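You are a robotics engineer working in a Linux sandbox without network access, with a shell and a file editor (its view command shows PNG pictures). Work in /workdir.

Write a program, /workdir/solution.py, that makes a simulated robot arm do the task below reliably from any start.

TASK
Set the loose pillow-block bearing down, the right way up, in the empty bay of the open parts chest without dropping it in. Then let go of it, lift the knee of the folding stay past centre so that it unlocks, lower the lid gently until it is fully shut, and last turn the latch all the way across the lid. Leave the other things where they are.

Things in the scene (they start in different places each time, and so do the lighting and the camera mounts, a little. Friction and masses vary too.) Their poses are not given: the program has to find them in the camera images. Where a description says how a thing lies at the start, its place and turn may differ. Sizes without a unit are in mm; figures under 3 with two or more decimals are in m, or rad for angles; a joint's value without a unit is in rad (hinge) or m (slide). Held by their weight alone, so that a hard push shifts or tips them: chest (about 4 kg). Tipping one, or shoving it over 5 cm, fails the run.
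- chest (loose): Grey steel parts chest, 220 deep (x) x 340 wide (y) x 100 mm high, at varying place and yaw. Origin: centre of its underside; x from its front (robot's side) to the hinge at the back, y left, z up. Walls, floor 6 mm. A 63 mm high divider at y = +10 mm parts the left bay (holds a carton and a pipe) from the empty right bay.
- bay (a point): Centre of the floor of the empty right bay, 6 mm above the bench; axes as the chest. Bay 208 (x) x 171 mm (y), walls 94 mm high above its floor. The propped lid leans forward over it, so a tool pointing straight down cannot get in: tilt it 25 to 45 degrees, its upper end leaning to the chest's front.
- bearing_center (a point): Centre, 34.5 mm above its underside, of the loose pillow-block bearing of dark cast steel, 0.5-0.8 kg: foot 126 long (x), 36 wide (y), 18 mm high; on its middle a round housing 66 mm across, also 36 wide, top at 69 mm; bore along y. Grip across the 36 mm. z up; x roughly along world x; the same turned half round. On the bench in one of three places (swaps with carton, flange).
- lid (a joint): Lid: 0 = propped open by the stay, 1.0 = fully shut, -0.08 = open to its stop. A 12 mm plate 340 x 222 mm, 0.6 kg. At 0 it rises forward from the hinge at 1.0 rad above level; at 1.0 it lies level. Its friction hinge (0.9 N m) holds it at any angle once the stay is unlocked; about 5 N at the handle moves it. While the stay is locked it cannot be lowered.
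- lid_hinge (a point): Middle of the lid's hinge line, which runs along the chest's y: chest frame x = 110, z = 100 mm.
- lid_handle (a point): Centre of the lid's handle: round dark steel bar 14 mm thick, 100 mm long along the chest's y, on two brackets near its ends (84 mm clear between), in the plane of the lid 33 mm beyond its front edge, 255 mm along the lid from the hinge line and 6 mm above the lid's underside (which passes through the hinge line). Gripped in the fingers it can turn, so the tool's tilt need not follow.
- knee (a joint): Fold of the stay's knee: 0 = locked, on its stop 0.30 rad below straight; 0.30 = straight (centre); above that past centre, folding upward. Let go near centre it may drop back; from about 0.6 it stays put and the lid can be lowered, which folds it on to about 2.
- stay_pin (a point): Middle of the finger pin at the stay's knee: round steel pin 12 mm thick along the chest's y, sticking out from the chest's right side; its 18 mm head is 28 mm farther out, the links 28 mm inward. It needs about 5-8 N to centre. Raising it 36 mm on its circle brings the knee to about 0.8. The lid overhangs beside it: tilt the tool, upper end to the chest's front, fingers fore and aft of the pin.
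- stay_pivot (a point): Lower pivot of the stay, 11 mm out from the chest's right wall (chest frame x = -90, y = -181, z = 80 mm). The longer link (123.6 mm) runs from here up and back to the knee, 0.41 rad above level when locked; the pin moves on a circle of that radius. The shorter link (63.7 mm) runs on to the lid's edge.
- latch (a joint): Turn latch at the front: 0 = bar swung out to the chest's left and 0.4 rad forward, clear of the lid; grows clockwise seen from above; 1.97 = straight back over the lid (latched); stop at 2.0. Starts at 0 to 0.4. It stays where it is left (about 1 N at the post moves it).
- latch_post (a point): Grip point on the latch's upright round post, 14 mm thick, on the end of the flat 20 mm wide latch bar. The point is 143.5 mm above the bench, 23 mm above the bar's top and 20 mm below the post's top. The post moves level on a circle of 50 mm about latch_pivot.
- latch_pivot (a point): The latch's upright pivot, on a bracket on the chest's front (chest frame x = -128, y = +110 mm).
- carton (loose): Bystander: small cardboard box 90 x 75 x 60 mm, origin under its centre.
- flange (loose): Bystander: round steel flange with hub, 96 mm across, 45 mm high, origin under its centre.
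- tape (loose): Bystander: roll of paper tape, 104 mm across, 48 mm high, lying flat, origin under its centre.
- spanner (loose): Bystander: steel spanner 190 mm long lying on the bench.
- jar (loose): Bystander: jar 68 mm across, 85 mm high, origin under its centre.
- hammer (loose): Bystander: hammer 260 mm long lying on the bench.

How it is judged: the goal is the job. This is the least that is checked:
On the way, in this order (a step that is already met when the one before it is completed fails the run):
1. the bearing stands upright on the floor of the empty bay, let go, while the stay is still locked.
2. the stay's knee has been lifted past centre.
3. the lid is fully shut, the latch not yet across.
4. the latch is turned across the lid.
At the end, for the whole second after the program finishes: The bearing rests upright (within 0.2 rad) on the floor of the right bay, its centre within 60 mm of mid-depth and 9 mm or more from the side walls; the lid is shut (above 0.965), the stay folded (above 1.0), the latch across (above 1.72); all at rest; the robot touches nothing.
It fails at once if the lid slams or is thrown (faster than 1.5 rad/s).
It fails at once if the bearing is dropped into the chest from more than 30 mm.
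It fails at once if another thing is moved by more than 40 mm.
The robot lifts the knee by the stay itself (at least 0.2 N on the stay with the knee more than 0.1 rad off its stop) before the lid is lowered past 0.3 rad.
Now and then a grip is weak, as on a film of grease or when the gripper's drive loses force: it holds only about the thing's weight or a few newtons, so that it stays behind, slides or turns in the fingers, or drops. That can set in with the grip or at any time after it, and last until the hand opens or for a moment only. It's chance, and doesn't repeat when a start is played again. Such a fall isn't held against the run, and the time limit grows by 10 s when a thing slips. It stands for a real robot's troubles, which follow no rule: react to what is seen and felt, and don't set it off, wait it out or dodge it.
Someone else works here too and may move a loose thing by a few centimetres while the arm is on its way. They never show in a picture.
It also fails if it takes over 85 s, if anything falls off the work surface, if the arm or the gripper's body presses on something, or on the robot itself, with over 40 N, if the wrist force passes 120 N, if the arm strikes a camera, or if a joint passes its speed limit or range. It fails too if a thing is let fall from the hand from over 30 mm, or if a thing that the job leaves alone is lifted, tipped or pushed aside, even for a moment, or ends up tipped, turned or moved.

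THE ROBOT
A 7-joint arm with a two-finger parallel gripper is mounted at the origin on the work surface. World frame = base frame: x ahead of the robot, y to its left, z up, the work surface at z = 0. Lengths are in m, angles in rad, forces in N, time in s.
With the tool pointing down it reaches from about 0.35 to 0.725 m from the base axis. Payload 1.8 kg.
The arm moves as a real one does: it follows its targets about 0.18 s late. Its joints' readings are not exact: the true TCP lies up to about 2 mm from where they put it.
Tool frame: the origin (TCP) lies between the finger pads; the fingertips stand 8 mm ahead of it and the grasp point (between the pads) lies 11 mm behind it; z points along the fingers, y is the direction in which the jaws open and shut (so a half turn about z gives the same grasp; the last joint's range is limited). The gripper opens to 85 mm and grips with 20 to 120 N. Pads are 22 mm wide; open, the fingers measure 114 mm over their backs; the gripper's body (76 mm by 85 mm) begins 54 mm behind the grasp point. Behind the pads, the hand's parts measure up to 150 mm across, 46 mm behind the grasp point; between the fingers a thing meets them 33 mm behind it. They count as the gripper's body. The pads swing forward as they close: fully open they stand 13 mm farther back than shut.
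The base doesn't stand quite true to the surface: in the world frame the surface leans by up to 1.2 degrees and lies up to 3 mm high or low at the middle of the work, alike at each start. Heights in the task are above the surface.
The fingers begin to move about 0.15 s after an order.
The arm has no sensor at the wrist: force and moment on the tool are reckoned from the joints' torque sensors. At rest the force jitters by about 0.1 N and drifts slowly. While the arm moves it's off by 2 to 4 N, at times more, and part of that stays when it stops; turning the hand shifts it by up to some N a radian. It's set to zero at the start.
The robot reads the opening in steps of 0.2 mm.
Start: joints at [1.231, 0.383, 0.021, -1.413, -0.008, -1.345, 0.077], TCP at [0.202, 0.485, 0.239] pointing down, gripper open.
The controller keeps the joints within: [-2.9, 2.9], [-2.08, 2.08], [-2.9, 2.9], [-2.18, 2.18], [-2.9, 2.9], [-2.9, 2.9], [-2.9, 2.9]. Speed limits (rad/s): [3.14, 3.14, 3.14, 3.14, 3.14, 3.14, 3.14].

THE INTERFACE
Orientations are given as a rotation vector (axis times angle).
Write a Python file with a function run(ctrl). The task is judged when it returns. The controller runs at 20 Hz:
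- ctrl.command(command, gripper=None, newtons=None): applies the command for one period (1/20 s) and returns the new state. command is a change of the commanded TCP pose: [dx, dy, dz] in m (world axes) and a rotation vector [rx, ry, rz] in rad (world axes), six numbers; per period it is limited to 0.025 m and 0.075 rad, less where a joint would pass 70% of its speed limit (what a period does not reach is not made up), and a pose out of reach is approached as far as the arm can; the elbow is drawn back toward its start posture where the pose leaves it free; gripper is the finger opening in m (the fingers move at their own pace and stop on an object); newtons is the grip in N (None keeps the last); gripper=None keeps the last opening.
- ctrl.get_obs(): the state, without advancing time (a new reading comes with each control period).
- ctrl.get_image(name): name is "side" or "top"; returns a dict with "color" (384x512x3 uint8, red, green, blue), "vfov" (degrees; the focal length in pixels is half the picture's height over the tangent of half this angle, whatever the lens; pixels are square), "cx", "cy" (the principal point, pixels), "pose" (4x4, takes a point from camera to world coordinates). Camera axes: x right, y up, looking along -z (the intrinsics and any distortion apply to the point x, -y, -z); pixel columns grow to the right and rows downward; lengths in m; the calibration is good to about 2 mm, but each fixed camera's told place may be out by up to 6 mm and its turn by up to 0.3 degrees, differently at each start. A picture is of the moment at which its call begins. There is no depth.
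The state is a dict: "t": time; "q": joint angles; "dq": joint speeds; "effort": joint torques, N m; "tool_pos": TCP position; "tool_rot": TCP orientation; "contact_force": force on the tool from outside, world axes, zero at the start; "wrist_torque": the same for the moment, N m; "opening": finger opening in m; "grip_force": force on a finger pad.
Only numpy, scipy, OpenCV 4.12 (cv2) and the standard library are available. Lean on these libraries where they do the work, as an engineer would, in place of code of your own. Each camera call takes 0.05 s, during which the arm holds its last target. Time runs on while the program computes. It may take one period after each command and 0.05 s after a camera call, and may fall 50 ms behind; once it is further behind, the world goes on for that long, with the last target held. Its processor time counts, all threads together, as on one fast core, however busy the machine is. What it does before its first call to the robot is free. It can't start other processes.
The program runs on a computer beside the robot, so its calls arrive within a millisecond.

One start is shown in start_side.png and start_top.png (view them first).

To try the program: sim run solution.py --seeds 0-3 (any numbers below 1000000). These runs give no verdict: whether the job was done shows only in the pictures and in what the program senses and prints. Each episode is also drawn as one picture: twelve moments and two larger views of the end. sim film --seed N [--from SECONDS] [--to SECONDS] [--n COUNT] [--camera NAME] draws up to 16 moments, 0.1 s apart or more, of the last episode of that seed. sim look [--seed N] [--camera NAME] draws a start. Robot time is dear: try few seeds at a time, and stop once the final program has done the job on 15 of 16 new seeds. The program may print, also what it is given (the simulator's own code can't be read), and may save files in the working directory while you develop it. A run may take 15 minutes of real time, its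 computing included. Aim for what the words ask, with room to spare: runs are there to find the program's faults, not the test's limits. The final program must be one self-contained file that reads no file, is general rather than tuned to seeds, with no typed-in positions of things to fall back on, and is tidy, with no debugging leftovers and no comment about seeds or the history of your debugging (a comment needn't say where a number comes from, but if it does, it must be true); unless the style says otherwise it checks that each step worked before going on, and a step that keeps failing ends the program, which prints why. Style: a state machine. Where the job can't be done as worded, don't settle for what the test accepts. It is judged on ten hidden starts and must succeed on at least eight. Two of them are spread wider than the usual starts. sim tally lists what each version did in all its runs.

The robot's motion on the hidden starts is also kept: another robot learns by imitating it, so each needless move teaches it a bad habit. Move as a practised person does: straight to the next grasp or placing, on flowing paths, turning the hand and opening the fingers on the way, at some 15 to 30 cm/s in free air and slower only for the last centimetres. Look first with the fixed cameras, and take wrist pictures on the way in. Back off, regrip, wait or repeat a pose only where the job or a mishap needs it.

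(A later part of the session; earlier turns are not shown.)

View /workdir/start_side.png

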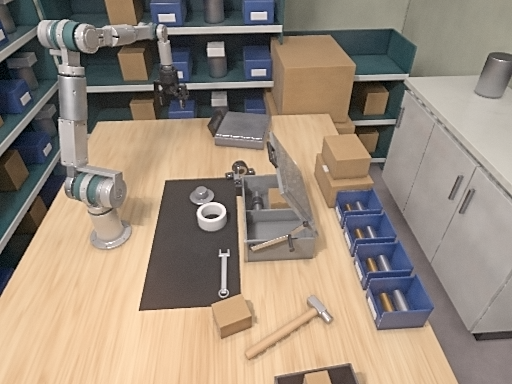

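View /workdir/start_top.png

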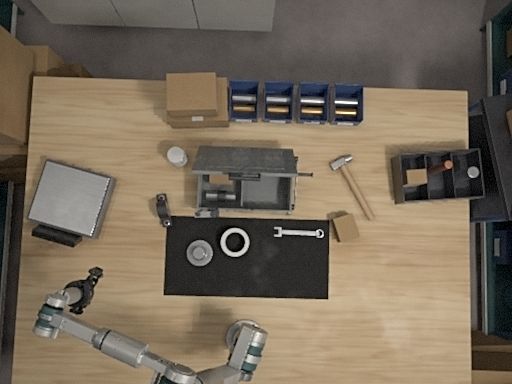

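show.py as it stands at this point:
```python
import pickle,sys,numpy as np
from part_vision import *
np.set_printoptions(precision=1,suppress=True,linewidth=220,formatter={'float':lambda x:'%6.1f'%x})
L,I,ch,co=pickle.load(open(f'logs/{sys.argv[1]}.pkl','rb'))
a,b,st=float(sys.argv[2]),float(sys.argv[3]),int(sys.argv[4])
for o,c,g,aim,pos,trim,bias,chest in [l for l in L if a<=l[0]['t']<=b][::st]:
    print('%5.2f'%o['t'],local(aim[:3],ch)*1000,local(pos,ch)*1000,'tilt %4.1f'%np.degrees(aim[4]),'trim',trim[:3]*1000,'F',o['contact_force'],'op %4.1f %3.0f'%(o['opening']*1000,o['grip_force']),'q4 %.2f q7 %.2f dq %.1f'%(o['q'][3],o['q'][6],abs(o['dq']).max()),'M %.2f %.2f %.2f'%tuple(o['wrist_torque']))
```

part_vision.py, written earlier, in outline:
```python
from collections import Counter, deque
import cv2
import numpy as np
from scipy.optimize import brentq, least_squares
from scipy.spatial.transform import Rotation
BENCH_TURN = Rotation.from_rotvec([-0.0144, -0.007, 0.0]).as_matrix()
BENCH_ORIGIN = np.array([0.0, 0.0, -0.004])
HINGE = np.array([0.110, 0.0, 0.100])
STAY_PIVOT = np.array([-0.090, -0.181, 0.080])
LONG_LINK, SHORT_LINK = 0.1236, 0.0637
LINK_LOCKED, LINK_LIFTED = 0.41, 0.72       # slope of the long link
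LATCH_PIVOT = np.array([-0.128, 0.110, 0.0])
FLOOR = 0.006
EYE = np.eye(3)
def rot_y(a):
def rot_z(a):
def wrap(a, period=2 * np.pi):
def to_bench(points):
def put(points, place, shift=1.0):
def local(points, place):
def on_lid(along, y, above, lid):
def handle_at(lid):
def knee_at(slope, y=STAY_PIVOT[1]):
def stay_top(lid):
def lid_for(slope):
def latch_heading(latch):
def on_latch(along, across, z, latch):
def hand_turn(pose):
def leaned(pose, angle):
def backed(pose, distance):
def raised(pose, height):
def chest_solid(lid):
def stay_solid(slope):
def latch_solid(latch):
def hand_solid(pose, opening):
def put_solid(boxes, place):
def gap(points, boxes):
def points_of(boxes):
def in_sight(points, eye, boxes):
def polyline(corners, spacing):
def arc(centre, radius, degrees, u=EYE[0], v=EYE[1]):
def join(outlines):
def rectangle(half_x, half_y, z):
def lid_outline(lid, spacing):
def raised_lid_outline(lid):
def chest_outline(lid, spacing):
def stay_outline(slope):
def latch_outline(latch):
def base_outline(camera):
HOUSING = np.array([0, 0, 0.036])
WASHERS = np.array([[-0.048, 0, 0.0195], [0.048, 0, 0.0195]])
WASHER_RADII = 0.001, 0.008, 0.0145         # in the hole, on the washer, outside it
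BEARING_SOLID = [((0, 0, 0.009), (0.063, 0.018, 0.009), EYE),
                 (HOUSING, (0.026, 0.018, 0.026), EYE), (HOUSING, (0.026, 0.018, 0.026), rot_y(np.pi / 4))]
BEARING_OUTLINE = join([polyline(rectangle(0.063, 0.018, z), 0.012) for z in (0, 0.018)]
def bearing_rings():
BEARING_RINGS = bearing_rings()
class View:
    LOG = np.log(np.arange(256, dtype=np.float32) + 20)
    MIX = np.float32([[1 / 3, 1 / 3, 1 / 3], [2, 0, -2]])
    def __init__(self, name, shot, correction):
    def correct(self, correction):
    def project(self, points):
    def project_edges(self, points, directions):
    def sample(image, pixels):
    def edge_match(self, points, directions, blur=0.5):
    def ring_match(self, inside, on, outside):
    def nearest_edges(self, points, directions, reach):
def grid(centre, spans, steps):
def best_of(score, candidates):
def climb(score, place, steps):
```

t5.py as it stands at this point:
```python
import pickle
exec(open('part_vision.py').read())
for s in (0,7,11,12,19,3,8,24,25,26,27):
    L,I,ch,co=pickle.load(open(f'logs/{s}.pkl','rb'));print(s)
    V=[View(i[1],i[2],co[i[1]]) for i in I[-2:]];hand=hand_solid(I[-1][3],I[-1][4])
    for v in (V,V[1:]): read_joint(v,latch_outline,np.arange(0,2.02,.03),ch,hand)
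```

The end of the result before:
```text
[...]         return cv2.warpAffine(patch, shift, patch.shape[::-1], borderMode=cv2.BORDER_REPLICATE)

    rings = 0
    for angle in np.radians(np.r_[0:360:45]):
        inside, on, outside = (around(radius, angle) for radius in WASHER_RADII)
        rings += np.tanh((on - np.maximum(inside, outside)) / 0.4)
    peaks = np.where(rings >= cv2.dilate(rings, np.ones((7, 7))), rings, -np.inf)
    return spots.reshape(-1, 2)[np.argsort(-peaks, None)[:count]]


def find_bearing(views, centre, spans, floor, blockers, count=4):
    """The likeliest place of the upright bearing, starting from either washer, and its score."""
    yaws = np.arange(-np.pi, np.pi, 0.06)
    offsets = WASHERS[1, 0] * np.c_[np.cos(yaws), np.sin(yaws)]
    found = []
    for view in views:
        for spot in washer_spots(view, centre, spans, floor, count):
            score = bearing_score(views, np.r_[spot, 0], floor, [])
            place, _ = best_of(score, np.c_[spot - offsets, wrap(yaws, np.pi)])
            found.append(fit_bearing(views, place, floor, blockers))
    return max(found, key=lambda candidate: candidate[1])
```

```bash
cd /workdir; cat t3.py pics.py | head -80; python3 show.py 33 15 20 2; sim tally
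```

```text
from pics import *
def ov(log,k,pt,P,r=32,sc=7):
    L,I,ch,co=log;im=crop(log,k,pt,r,sc);t,n,i,pose,op=I[k];v=View(n,i,co[n]);u=v.project(put(pt,ch))[0].astype(int)
    for q in (v.project(put(P,ch))-u+r)*sc-.5: cv2.circle(im,tuple(np.round(q).astype(int)),1,(0,0,255),-1)
    return im
G=lambda s:pickle.load(open(f'logs/{s}.pkl','rb'))
if __name__=='__main__':
  l=G(28);P=BEARING_OUTLINE[0]+[0,BAY,.006] if 0 else BEARING_OUTLINE[0][::3]+[0,-.076,.006]
  r1=[ov(l,k,(0,-.08,.05),P) for k in (8,9,12,13)]
  l=G(33);r2=[ov(l,k,(-.09,.11,.13),latch_outline(a)[0]) for k,a in ((-3,1.97),(-3,.18))]+[ov(G(32),9,(0,-.08,.05),P),ov(G(5) if 0 else G(19),9,(0,-.08,.05),P)]
  r3=[ov(G(s),k,(0,-.18,.13),stay_outline(a)[0],56,4) for s,k,a in ((30,11,.65),(33,13,.65),(34,11,.665),(29,11,.665))]
  cv2.imwrite('z1.png',np.vstack([np.hstack(r) for r in (r1,r2,r3)]))
import pickle,sys,numpy as np,cv2
from part_vision import *
def crop(log,k,pt,r=45,sc=4):
    L,I,ch,co=log;t,n,i,pose,op=I[k];v=View(n,i,co[n]);u=v.project(put(pt,ch))[0].astype(int)
    im=cv2.getRectSubPix(np.ascontiguousarray((255*(i['color'][...,::-1]/255)**.8).astype(np.uint8)),(2*r,2*r),(float(u[0]),float(u[1])))
    im=cv2.resize(im,None,fx=sc,fy=sc,interpolation=cv2.INTER_CUBIC);cv2.putText(im,'%.1f'%t,(3,15),0,.5,(0,0,255));return im
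if __name__=='__main__':
    logs=[pickle.load(open(f'logs/{s}.pkl','rb')) for s in (3,7,11,12,19)]
    cv2.imwrite('z1.png',np.vstack([np.hstack([crop(l,k,pt) for l in logs]) for k,pt in ((7,(-.05,0,.17)),(9,(0,-.07,.06)),(11,(0,-.15,.17)),(13,(-.08,.05,.12)))]))
15.01 [   2.6 -211.8  159.5] [   4.6 -210.7  160.6] tilt 38.0 trim [   1.8    0.3   -0.4] F [  -0.9   -3.2    0.5] op 23.7   0 q4 -1.68 q7 0.44 dq 0.1 M -0.21 0.42 -0.02
15.11 [   2.5 -211.9  159.6] [   3.7 -212.8  161.6] tilt 38.0 trim [   1.8    0.3   -0.4] F [  -1.4   -1.6    0.5] op 29.9   0 q4 -1.68 q7 0.44 dq 0.0 M -0.10 0.50 0.05
15.21 [   0.9 -212.3  161.7] [   3.6 -214.5  161.5] tilt 38.0 trim [   1.8    0.4   -0.6] F [  -1.3   -1.4    0.9] op 29.9   0 q4 -1.69 q7 0.44 dq 0.0 M -0.11 0.49 0.02
15.31 [  -3.9 -213.5  168.1] [   3.4 -213.5  161.0] tilt 38.0 trim [   1.7    0.5   -0.6] F [  -1.7   -1.3    0.1] op 29.9   0 q4 -1.69 q7 0.44 dq 0.1 M -0.11 0.51 0.01
15.41 [ -11.4 -215.3  178.0] [   3.0 -211.5  163.0] tilt 38.0 trim [   1.6    0.5   -0.6] F [  -0.7   -2.7   -0.3] op 29.9   0 q4 -1.69 q7 0.45 dq 0.1 M -0.17 0.48 0.04
15.51 [ -20.9 -216.0  190.1] [  -0.7 -210.2  168.5] tilt 37.2 trim [   1.5    0.4   -0.7] F [   0.7   -3.1   -1.2] op 29.9   0 q4 -1.69 q7 0.45 dq 0.2 M -0.18 0.38 0.07
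15.61 [ -33.6 -214.0  205.7] [  -7.5 -211.1  177.3] tilt 35.0 trim [   1.4    0.2   -0.7] F [   0.2   -2.0   -1.5] op 29.9   0 q4 -1.70 q7 0.48 dq 0.4 M -0.13 0.38 0.05
15.71 [ -48.8 -209.9  223.9] [ -18.9 -216.1  188.8] tilt 31.7 trim [   1.3    0.2   -0.8] F [  -0.9   -2.7   -0.9] op 29.9   0 q4 -1.70 q7 0.54 dq 0.7 M -0.15 0.48 0.03
15.81 [ -64.6 -205.3  242.7] [ -35.6 -221.9  202.7] tilt 28.1 trim [   1.5    0.5   -0.8] F [  -0.5   -3.0   -1.0] op 29.9   0 q4 -1.70 q7 0.63 dq 1.1 M -0.15 0.38 0.01
15.91 [ -80.0 -200.5  261.4] [ -49.2 -212.7  218.1] tilt 24.5 trim [   1.7    0.7   -0.8] F [  -0.7   -2.0   -1.5] op 29.9   0 q4 -1.69 q7 0.75 dq 1.1 M -0.08 0.38 0.03
16.01 [ -91.6 -192.5  278.4] [ -61.1 -201.6  236.0] tilt 21.6 trim [   1.8    0.5   -0.7] F [   1.0   -1.5    1.1] op 29.9   0 q4 -1.68 q7 0.86 dq 1.1 M -0.04 0.31 0.06
16.11 [ -94.8 -177.5  291.9] [ -73.7 -193.1  254.8] tilt 20.0 trim [   1.7    0.1   -0.6] F [  -0.3   -3.0   -1.1] op 29.9   0 q4 -1.66 q7 0.97 dq 0.9 M -0.09 0.27 0.08
16.26 [ -91.3 -157.1  302.5] [ -89.7 -184.7  278.5] tilt 19.4 trim [   1.6   -0.1   -0.5] F [   0.7   -4.2    0.8] op 29.9   0 q4 -1.63 q7 1.08 dq 0.6 M -0.11 0.25 0.11
16.36 [ -86.3 -135.4  312.6] [ -92.8 -174.1  288.4] tilt 19.1 trim [   1.5   -0.3   -0.4] F [  -0.1   -3.3    0.1] op 29.9   0 q4 -1.62 q7 1.14 dq 0.6 M -0.10 0.25 0.10
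16.46 [ -81.3 -113.8  322.6] [ -92.4 -159.9  298.2] tilt 18.7 trim [   1.6   -0.3   -0.2] F [  -1.0   -3.9   -0.2] op 36.0   0 q4 -1.61 q7 1.20 dq 0.7 M -0.10 0.27 0.10
16.56 [ -76.3  -92.1  332.6] [ -89.2 -141.6  308.2] tilt 18.4 trim [   1.6   -0.3   -0.2] F [   0.4   -2.8   -0.9] op 36.0   0 q4 -1.60 q7 1.27 dq 0.7 M -0.07 0.21 0.08
16.66 [ -71.3  -70.4  342.7] [ -84.2 -119.9  318.2] tilt 18.1 trim [   1.7   -0.3   -0.1] F [  -0.7   -1.9   -0.8] op 36.0   0 q4 -1.58 q7 1.33 dq 0.6 M -0.03 0.23 0.04
16.76 [ -66.3  -48.8  352.7] [ -78.3  -96.3  328.2] tilt 17.7 trim [   1.8   -0.3    0.0] F [  -0.0   -2.9   -1.0] op 36.0   0 q4 -1.56 q7 1.40 dq 0.6 M -0.07 0.20 0.08
16.86 [ -61.1  -27.4  362.5] [ -72.6  -71.5  338.1] tilt 17.4 trim [   1.8   -0.5    0.1] F [  -0.2   -2.0   -0.9] op 36.0   0 q4 -1.53 q7 1.46 dq 0.6 M -0.03 0.20 0.06
16.96 [ -54.2  -10.1  368.5] [ -67.6  -49.2  348.2] tilt 17.3 trim [   1.8   -0.7    0.2] F [  -0.1   -2.2   -0.5] op 36.0   0 q4 -1.51 q7 1.52 dq 0.6 M -0.03 0.22 0.08
17.06 [ -46.3   -1.6  365.7] [ -62.7  -28.8  359.3] tilt 17.5 trim [   1.8   -1.0    0.3] F [  -0.8   -2.2   -1.3] op 36.0   0 q4 -1.48 q7 1.57 dq 0.4 M -0.03 0.17 0.07
17.16 [ -40.1   -0.0  355.2] [ -56.2  -10.0  365.2] tilt 17.6 trim [   1.8   -1.3    0.2] F [  -0.0   -1.3   -0.6] op 36.0   0 q4 -1.46 q7 1.60 dq 0.2 M 0.03 0.16 0.11
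17.26 [ -36.0   -0.0  343.1] [ -49.7   -2.5  363.7] tilt 17.6 trim [   1.8   -1.5    0.2] F [  -1.1   -1.8   -0.0] op 36.0   0 q4 -1.46 q7 1.61 dq 0.2 M -0.02 0.29 0.05
17.36 [ -32.8   -0.0  333.1] [ -41.2   -1.2  357.6] tilt 17.6 trim [   1.8   -1.5    0.3] F [  -0.9   -3.4    1.9] op 36.0   0 q4 -1.46 q7 1.62 dq 0.3 M -0.08 0.26 0.10
17.46 [ -30.6   -0.0  326.1] [ -35.3   -0.4  347.8] tilt 17.6 trim [   1.7   -1.5    0.2] F [  -1.5   -1.8    1.0] op 36.0   0 q4 -1.48 q7 1.62 dq 0.2 M -0.02 0.30 0.07
17.56 [ -29.1   -0.0  321.4] [ -31.8   -1.2  337.3] tilt 17.6 trim [   1.6   -1.4    0.1] F [ -11.5    2.4   18.1] op 36.0   9 q4 -1.49 q7 1.62 dq 0.4 M 0.56 1.53 0.12
17.66 [ -29.1   -0.0  321.6] [ -31.6   -1.1  335.8] tilt 17.6 trim [   1.6   -1.4    0.1] F [ -16.9    2.7   22.8] op 36.0  13 q4 -1.49 q7 1.62 dq 0.1 M 0.48 2.35 0.04
17.76 [ -30.0   -0.0  324.2] [ -31.7   -1.4  335.7] tilt 17.6 trim [   1.7   -1.4   -0.4] F [ -31.6    6.2   33.8] op 30.4  22 q4 -1.49 q7 1.62 dq 0.1 M 1.05 4.38 0.14
17.86 [ -30.0   -0.0  324.4] [ -32.8   -2.2  335.1] tilt 17.6 trim [   1.7   -1.4   -0.4] F [ -17.9    3.5   27.3] op 28.2  15 q4 -1.49 q7 1.62 dq 0.2 M 0.65 2.43 0.11
17.96 [ -30.9   -0.0  327.2] [ -31.5   -2.4  335.3] tilt 17.6 trim [   1.8   -1.2   -1.0] F [ -16.6    3.8   27.0] op 28.2  14 q4 -1.49 q7 1.62 dq 0.1 M 0.75 2.07 0.16
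18.06 [ -33.7   -0.0  335.9] [ -31.7   -2.6  335.3] tilt 17.6 trim [   1.9   -1.1   -1.6] F [ -15.7    3.0   24.3] op 28.2  13 q4 -1.49 q7 1.62 dq 0.0 M 0.51 2.04 0.10
18.16 [ -37.9   -0.0  349.1] [ -31.7   -2.5  335.5] tilt 17.6 trim [   1.9   -1.0   -2.0] F [ -11.0    1.5   21.2] op 28.2  11 q4 -1.49 q7 1.62 dq 0.1 M 0.47 1.46 0.12
18.26 [ -40.1   -0.0  356.2] [ -32.2   -2.3  336.2] tilt 17.6 trim [   1.9   -0.9   -2.1] F [   1.2   -1.9   -0.5] op 28.0   0 q4 -1.48 q7 1.61 dq 0.3 M 0.03 0.19 0.12
18.36 [ -40.4   -0.0  357.2] [ -36.1   -2.1  340.1] tilt 17.6 trim [   1.9   -0.9   -2.0] F [   0.9   -2.4    0.6] op 28.0   0 q4 -1.46 q7 1.61 dq 0.2 M -0.04 0.14 0.08
18.46 [ -42.2   -0.0  362.6] [ -37.6   -4.0  348.0] tilt 17.6 trim [   1.9   -0.7   -1.8] F [   0.6   -2.7   -0.2] op 28.0   0 q4 -1.45 q7 1.61 dq 0.1 M -0.06 0.20 0.08
18.56 [ -45.6   -0.0  373.5] [ -38.8   -2.4  352.7] tilt 17.6 trim [   1.8   -0.5   -1.5] F [   1.3   -2.5   -1.1] op 28.0   0 q4 -1.45 q7 1.61 dq 0.2 M -0.02 0.15 0.10
18.66 [ -49.9   -0.0  386.9] [ -40.6    0.0  359.6] tilt 17.6 trim [   1.7   -0.5   -1.3] F [   0.5   -1.6   -2.6] op 28.0   0 q4 -1.43 q7 1.61 dq 0.3 M -0.01 0.13 0.06
18.76 [ -53.4   -0.0  397.8] [ -43.6   -0.8  370.7] tilt 17.6 trim [   1.6   -0.5   -1.3] F [  -0.6   -2.5   -1.8] op 28.0   0 q4 -1.41 q7 1.61 dq 0.3 M -0.04 0.18 0.07
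18.86 [ -55.1   -0.0  403.2] [ -47.2   -0.9  383.2] tilt 17.6 trim [   1.5   -0.4   -1.3] F [   1.2   -2.9   -0.4] op 28.0   0 q4 -1.39 q7 1.61 dq 0.3 M -0.04 0.16 0.10
18.96 [ -55.4   -0.0  404.2] [ -50.4   -0.8  393.7] tilt 17.6 trim [   1.5   -0.4   -1.3] F [   0.4   -2.3   -1.0] op 28.0   0 q4 -1.37 q7 1.61 dq 0.2 M -0.04 0.16 0.07
19.16 [ -55.4   -0.0  403.9] [ -52.5   -0.8  399.7] tilt 17.6 trim [   1.4   -0.3   -1.2] F [   0.7   -2.2   -1.4] op 28.0   0 q4 -1.36 q7 1.61 dq 0.0 M -0.03 0.17 0.07
19.26 [ -54.9   -0.0  400.2] [ -53.8   -0.6  402.6] tilt 17.6 trim [   1.3   -0.3   -1.2] F [   0.6   -2.3   -1.6] op 28.0   0 q4 -1.36 q7 1.61 dq 0.0 M -0.03 0.17 0.08
19.36 [ -53.4   -0.0  388.9] [ -53.9   -0.5  402.6] tilt 17.4 trim [   1.2   -0.3   -1.1] F [   0.4   -2.2   -0.6] op 36.0   0 q4 -1.36 q7 1.61 dq 0.1 M -0.01 0.16 0.07
19.46 [ -50.9   -0.0  372.8] [ -52.4   -1.0  401.5] tilt 17.2 trim [   1.1   -0.2   -1.2] F [   0.5   -1.6    1.1] op 36.0   0 q4 -1.37 q7 1.61 dq 0.2 M -0.01 0.23 0.06
19.56 [ -47.6   -0.0  357.7] [ -51.6   -0.7  391.9] tilt 17.1 trim [   1.0   -0.2   -1.3] F [  -0.5   -1.5    0.3] op 36.0   0 q4 -1.40 q7 1.61 dq 0.3 M -0.01 0.26 0.05
19.66 [ -43.8   -0.0  344.7] [ -49.6   -0.3  377.1] tilt 17.1 trim [   1.0   -0.1   -1.3] F [  -1.1   -0.6    0.9] op 36.0   0 q4 -1.43 q7 1.61 dq 0.3 M 0.01 0.28 0.01
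19.76 [ -40.4   -0.0  333.3] [ -46.6   -0.3  362.8] tilt 17.1 trim [   0.9   -0.1   -1.3] F [   0.9   -1.2    0.7] op 36.0   0 q4 -1.46 q7 1.61 dq 0.3 M 0.00 0.23 0.02
19.86 [ -37.7    0.0  324.8] [ -43.2   -0.3  349.5] tilt 17.1 trim [   0.8   -0.1   -1.4] F [   0.3   -1.7   -0.0] op 36.0   0 q4 -1.48 q7 1.61 dq 0.3 M -0.01 0.23 0.05
19.96 [ -36.0   -0.0  319.0] [ -40.0   -0.3  337.8] tilt 17.1 trim [   0.7   -0.1   -1.4] F [  -0.1   -1.3    0.7] op 36.0   0 q4 -1.49 q7 1.61 dq 0.2 M -0.01 0.27 0.04
version 1, grab.py: 2 runs, on seeds 0-1; peak wrist force 0 N, highest fall 0 mm, largest shift of a thing to be left alone 0 mm
version 2, grab.py: 22 runs, on seeds 2-23; peak wrist force 0 N, highest fall 0 mm, largest shift of a thing to be left alone 0 mm
version 3, kin.py: 1 runs, on seeds 0; peak wrist force 2 N, highest fall 0 mm, largest shift of a thing to be left alone 0 mm
version 4, probe.py: 1 runs, on seeds 5; peak wrist force 35 N, highest fall 0 mm, largest shift of a thing to be left alone 0 mm
version 5, dev.py: 1 runs, on seeds 0; peak wrist force 22 N, highest fall 0 mm, largest shift of a thing to be left alone 0 mm
version 6, dev.py: 6 runs, on seeds 3,7-8,11-12,19; peak wrist force 20 N, highest fall 0 mm, largest shift of a thing to be left alone 3 mm
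version 7, dev.py: 6 runs, on seeds 3,8,24-27; peak wrist force 29 N, highest fall 10 mm, largest shift of a thing to be left alone 0 mm
version 8, hand.py: 1 runs, on seeds 0; peak wrist force 2 N, highest fall 0 mm, largest shift of a thing to be left alone 0 mm
version 9, dev.py: 8 runs, on seeds 27-34; peak wrist force 33 N, highest fall 0 mm, largest shift of a thing to be left alone 1 mm
version 10, dev.py: 6 runs, on seeds 28,33,35-38; peak wrist force 43 N, highest fall 0 mm, largest shift of a thing to be left alone 0 mm
The program as it stands hasn't run.
```

```bash
cd /workdir; cat > t5.py <<'E'
import pickle,numpy as np,io,contextlib
from part_vision import *
for s in (3,8,24,25,26,27,28,29,30,31,32,33,34,35,36,37,38):
    L,I,ch,co=pickle.load(open(f'logs/{s}.pkl','rb'))
    P=np.array([local(l[4],ch) for l in L]); op=np.array([l[0]['opening'] for l in L]); T=np.array([l[0]['t'] for l in L]); gf=np.array([l[0]['grip_force'] for l in L])
    pin=np.where((op<.016)&(P[:,1]<-.18))[0]; h=np.where((op<.017)&(P[:,2]>.29))[0]
    if not len(pin) or not len(h): continue
    sl=lambda p:np.arctan2(p[2]-.08,p[0]+.09)
    k=h[min(4,len(h)-1)]
    lid=1.02-np.arctan2(P[k,2]-.1,.11-P[k,0])
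    out=[]
    for t,n,i,pose,o in I:
        if T[pin[-1]]<t<T[h[0]] and n=='side':
            v=View(n,i,co[n]);hand=hand_solid(pose,o)
            with contextlib.redirect_stdout(io.StringIO()):
                a=read_joint([v],stay_outline,np.arange(.41,.78,.015),ch,hand)
                b=read_joint([v],raised_lid_outline,np.arange(-.08,.25,.005),ch,hand)
            out.append('slope %.3f (lid %.3f) lid %.3f'%(a,lid_for(a),b))
    print(s,'hand slope %.3f->%.3f lid %.3f | gripped lid %.3f'%(sl(P[pin[3]]),sl(P[pin[-1]]),lid_for(sl(P[pin[-1]])),lid),out)
print([(round(s,2),round(lid_for(s),3)) for s in np.arange(.41,.8,.03)])
E
python3 t5.py
```

```text
3 hand slope 0.406->0.686 lid 0.046 | gripped lid 0.043 ['slope 0.710 (lid 0.067) lid 0.030']
8 hand slope 0.391->0.689 lid 0.048 | gripped lid 0.052 ['slope 0.695 (lid 0.054) lid 0.070']
24 hand slope 0.394->0.692 lid 0.051 | gripped lid 0.058 ['slope 0.695 (lid 0.054) lid 0.070']
25 hand slope 0.400->0.683 lid 0.044 | gripped lid 0.047 ['slope 0.695 (lid 0.054) lid 0.050']
26 hand slope 0.387->0.628 lid 0.007 | gripped lid 0.034 ['slope 0.635 (lid 0.011) lid 0.020']
27 hand slope 0.399->0.671 lid 0.035 | gripped lid 0.044 ['slope 0.725 (lid 0.082) lid 0.050']
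28 hand slope 0.396->0.673 lid 0.036 | gripped lid 0.031 ['slope 0.680 (lid 0.041) lid 0.045']
29 hand slope 0.398->0.671 lid 0.034 | gripped lid 0.042 ['slope 0.665 (lid 0.030) lid 0.045']
30 hand slope 0.398->0.669 lid 0.033 | gripped lid 0.041 ['slope 0.650 (lid 0.020) lid 0.090']
31 hand slope 0.400->0.676 lid 0.038 | gripped lid 0.048 ['slope 0.665 (lid 0.030) lid 0.040']
32 hand slope 0.388->0.659 lid 0.026 | gripped lid 0.046 ['slope 0.710 (lid 0.067) lid 0.040']
33 hand slope 0.396->0.689 lid 0.048 | gripped lid 0.048 ['slope 0.650 (lid 0.020) lid 0.060', 'slope 0.665 (lid 0.030) lid 0.045']
34 hand slope 0.394->0.665 lid 0.030 | gripped lid 0.042 ['slope 0.665 (lid 0.030) lid 0.045']
35 hand slope 0.398->0.687 lid 0.047 | gripped lid 0.037 ['slope 0.665 (lid 0.030) lid 0.045']
36 hand slope 0.392->0.680 lid 0.041 | gripped lid 0.024 ['slope 0.665 (lid 0.030) lid 0.050']
37 hand slope 0.402->0.695 lid 0.053 | gripped lid 0.064 ['slope 0.725 (lid 0.082) lid 0.060']
38 hand slope 0.399->0.690 lid 0.049 | gripped lid 0.035 ['slope 0.665 (lid 0.030) lid 0.055']
[(np.float64(0.41), 0.0), (np.float64(0.44), -0.012), (np.float64(0.47), -0.019), (np.float64(0.5), -0.023), (np.float64(0.53), -0.023), (np.float64(0.56), -0.018), (np.float64(0.59), -0.009), (np.float64(0.62), 0.003), (np.float64(0.65), 0.02), (np.float64(0.68), 0.041), (np.float64(0.71), 0.067), (np.float64(0.74), 0.098), (np.float64(0.77), 0.136), (np.float64(0.8), 0.181)]
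```

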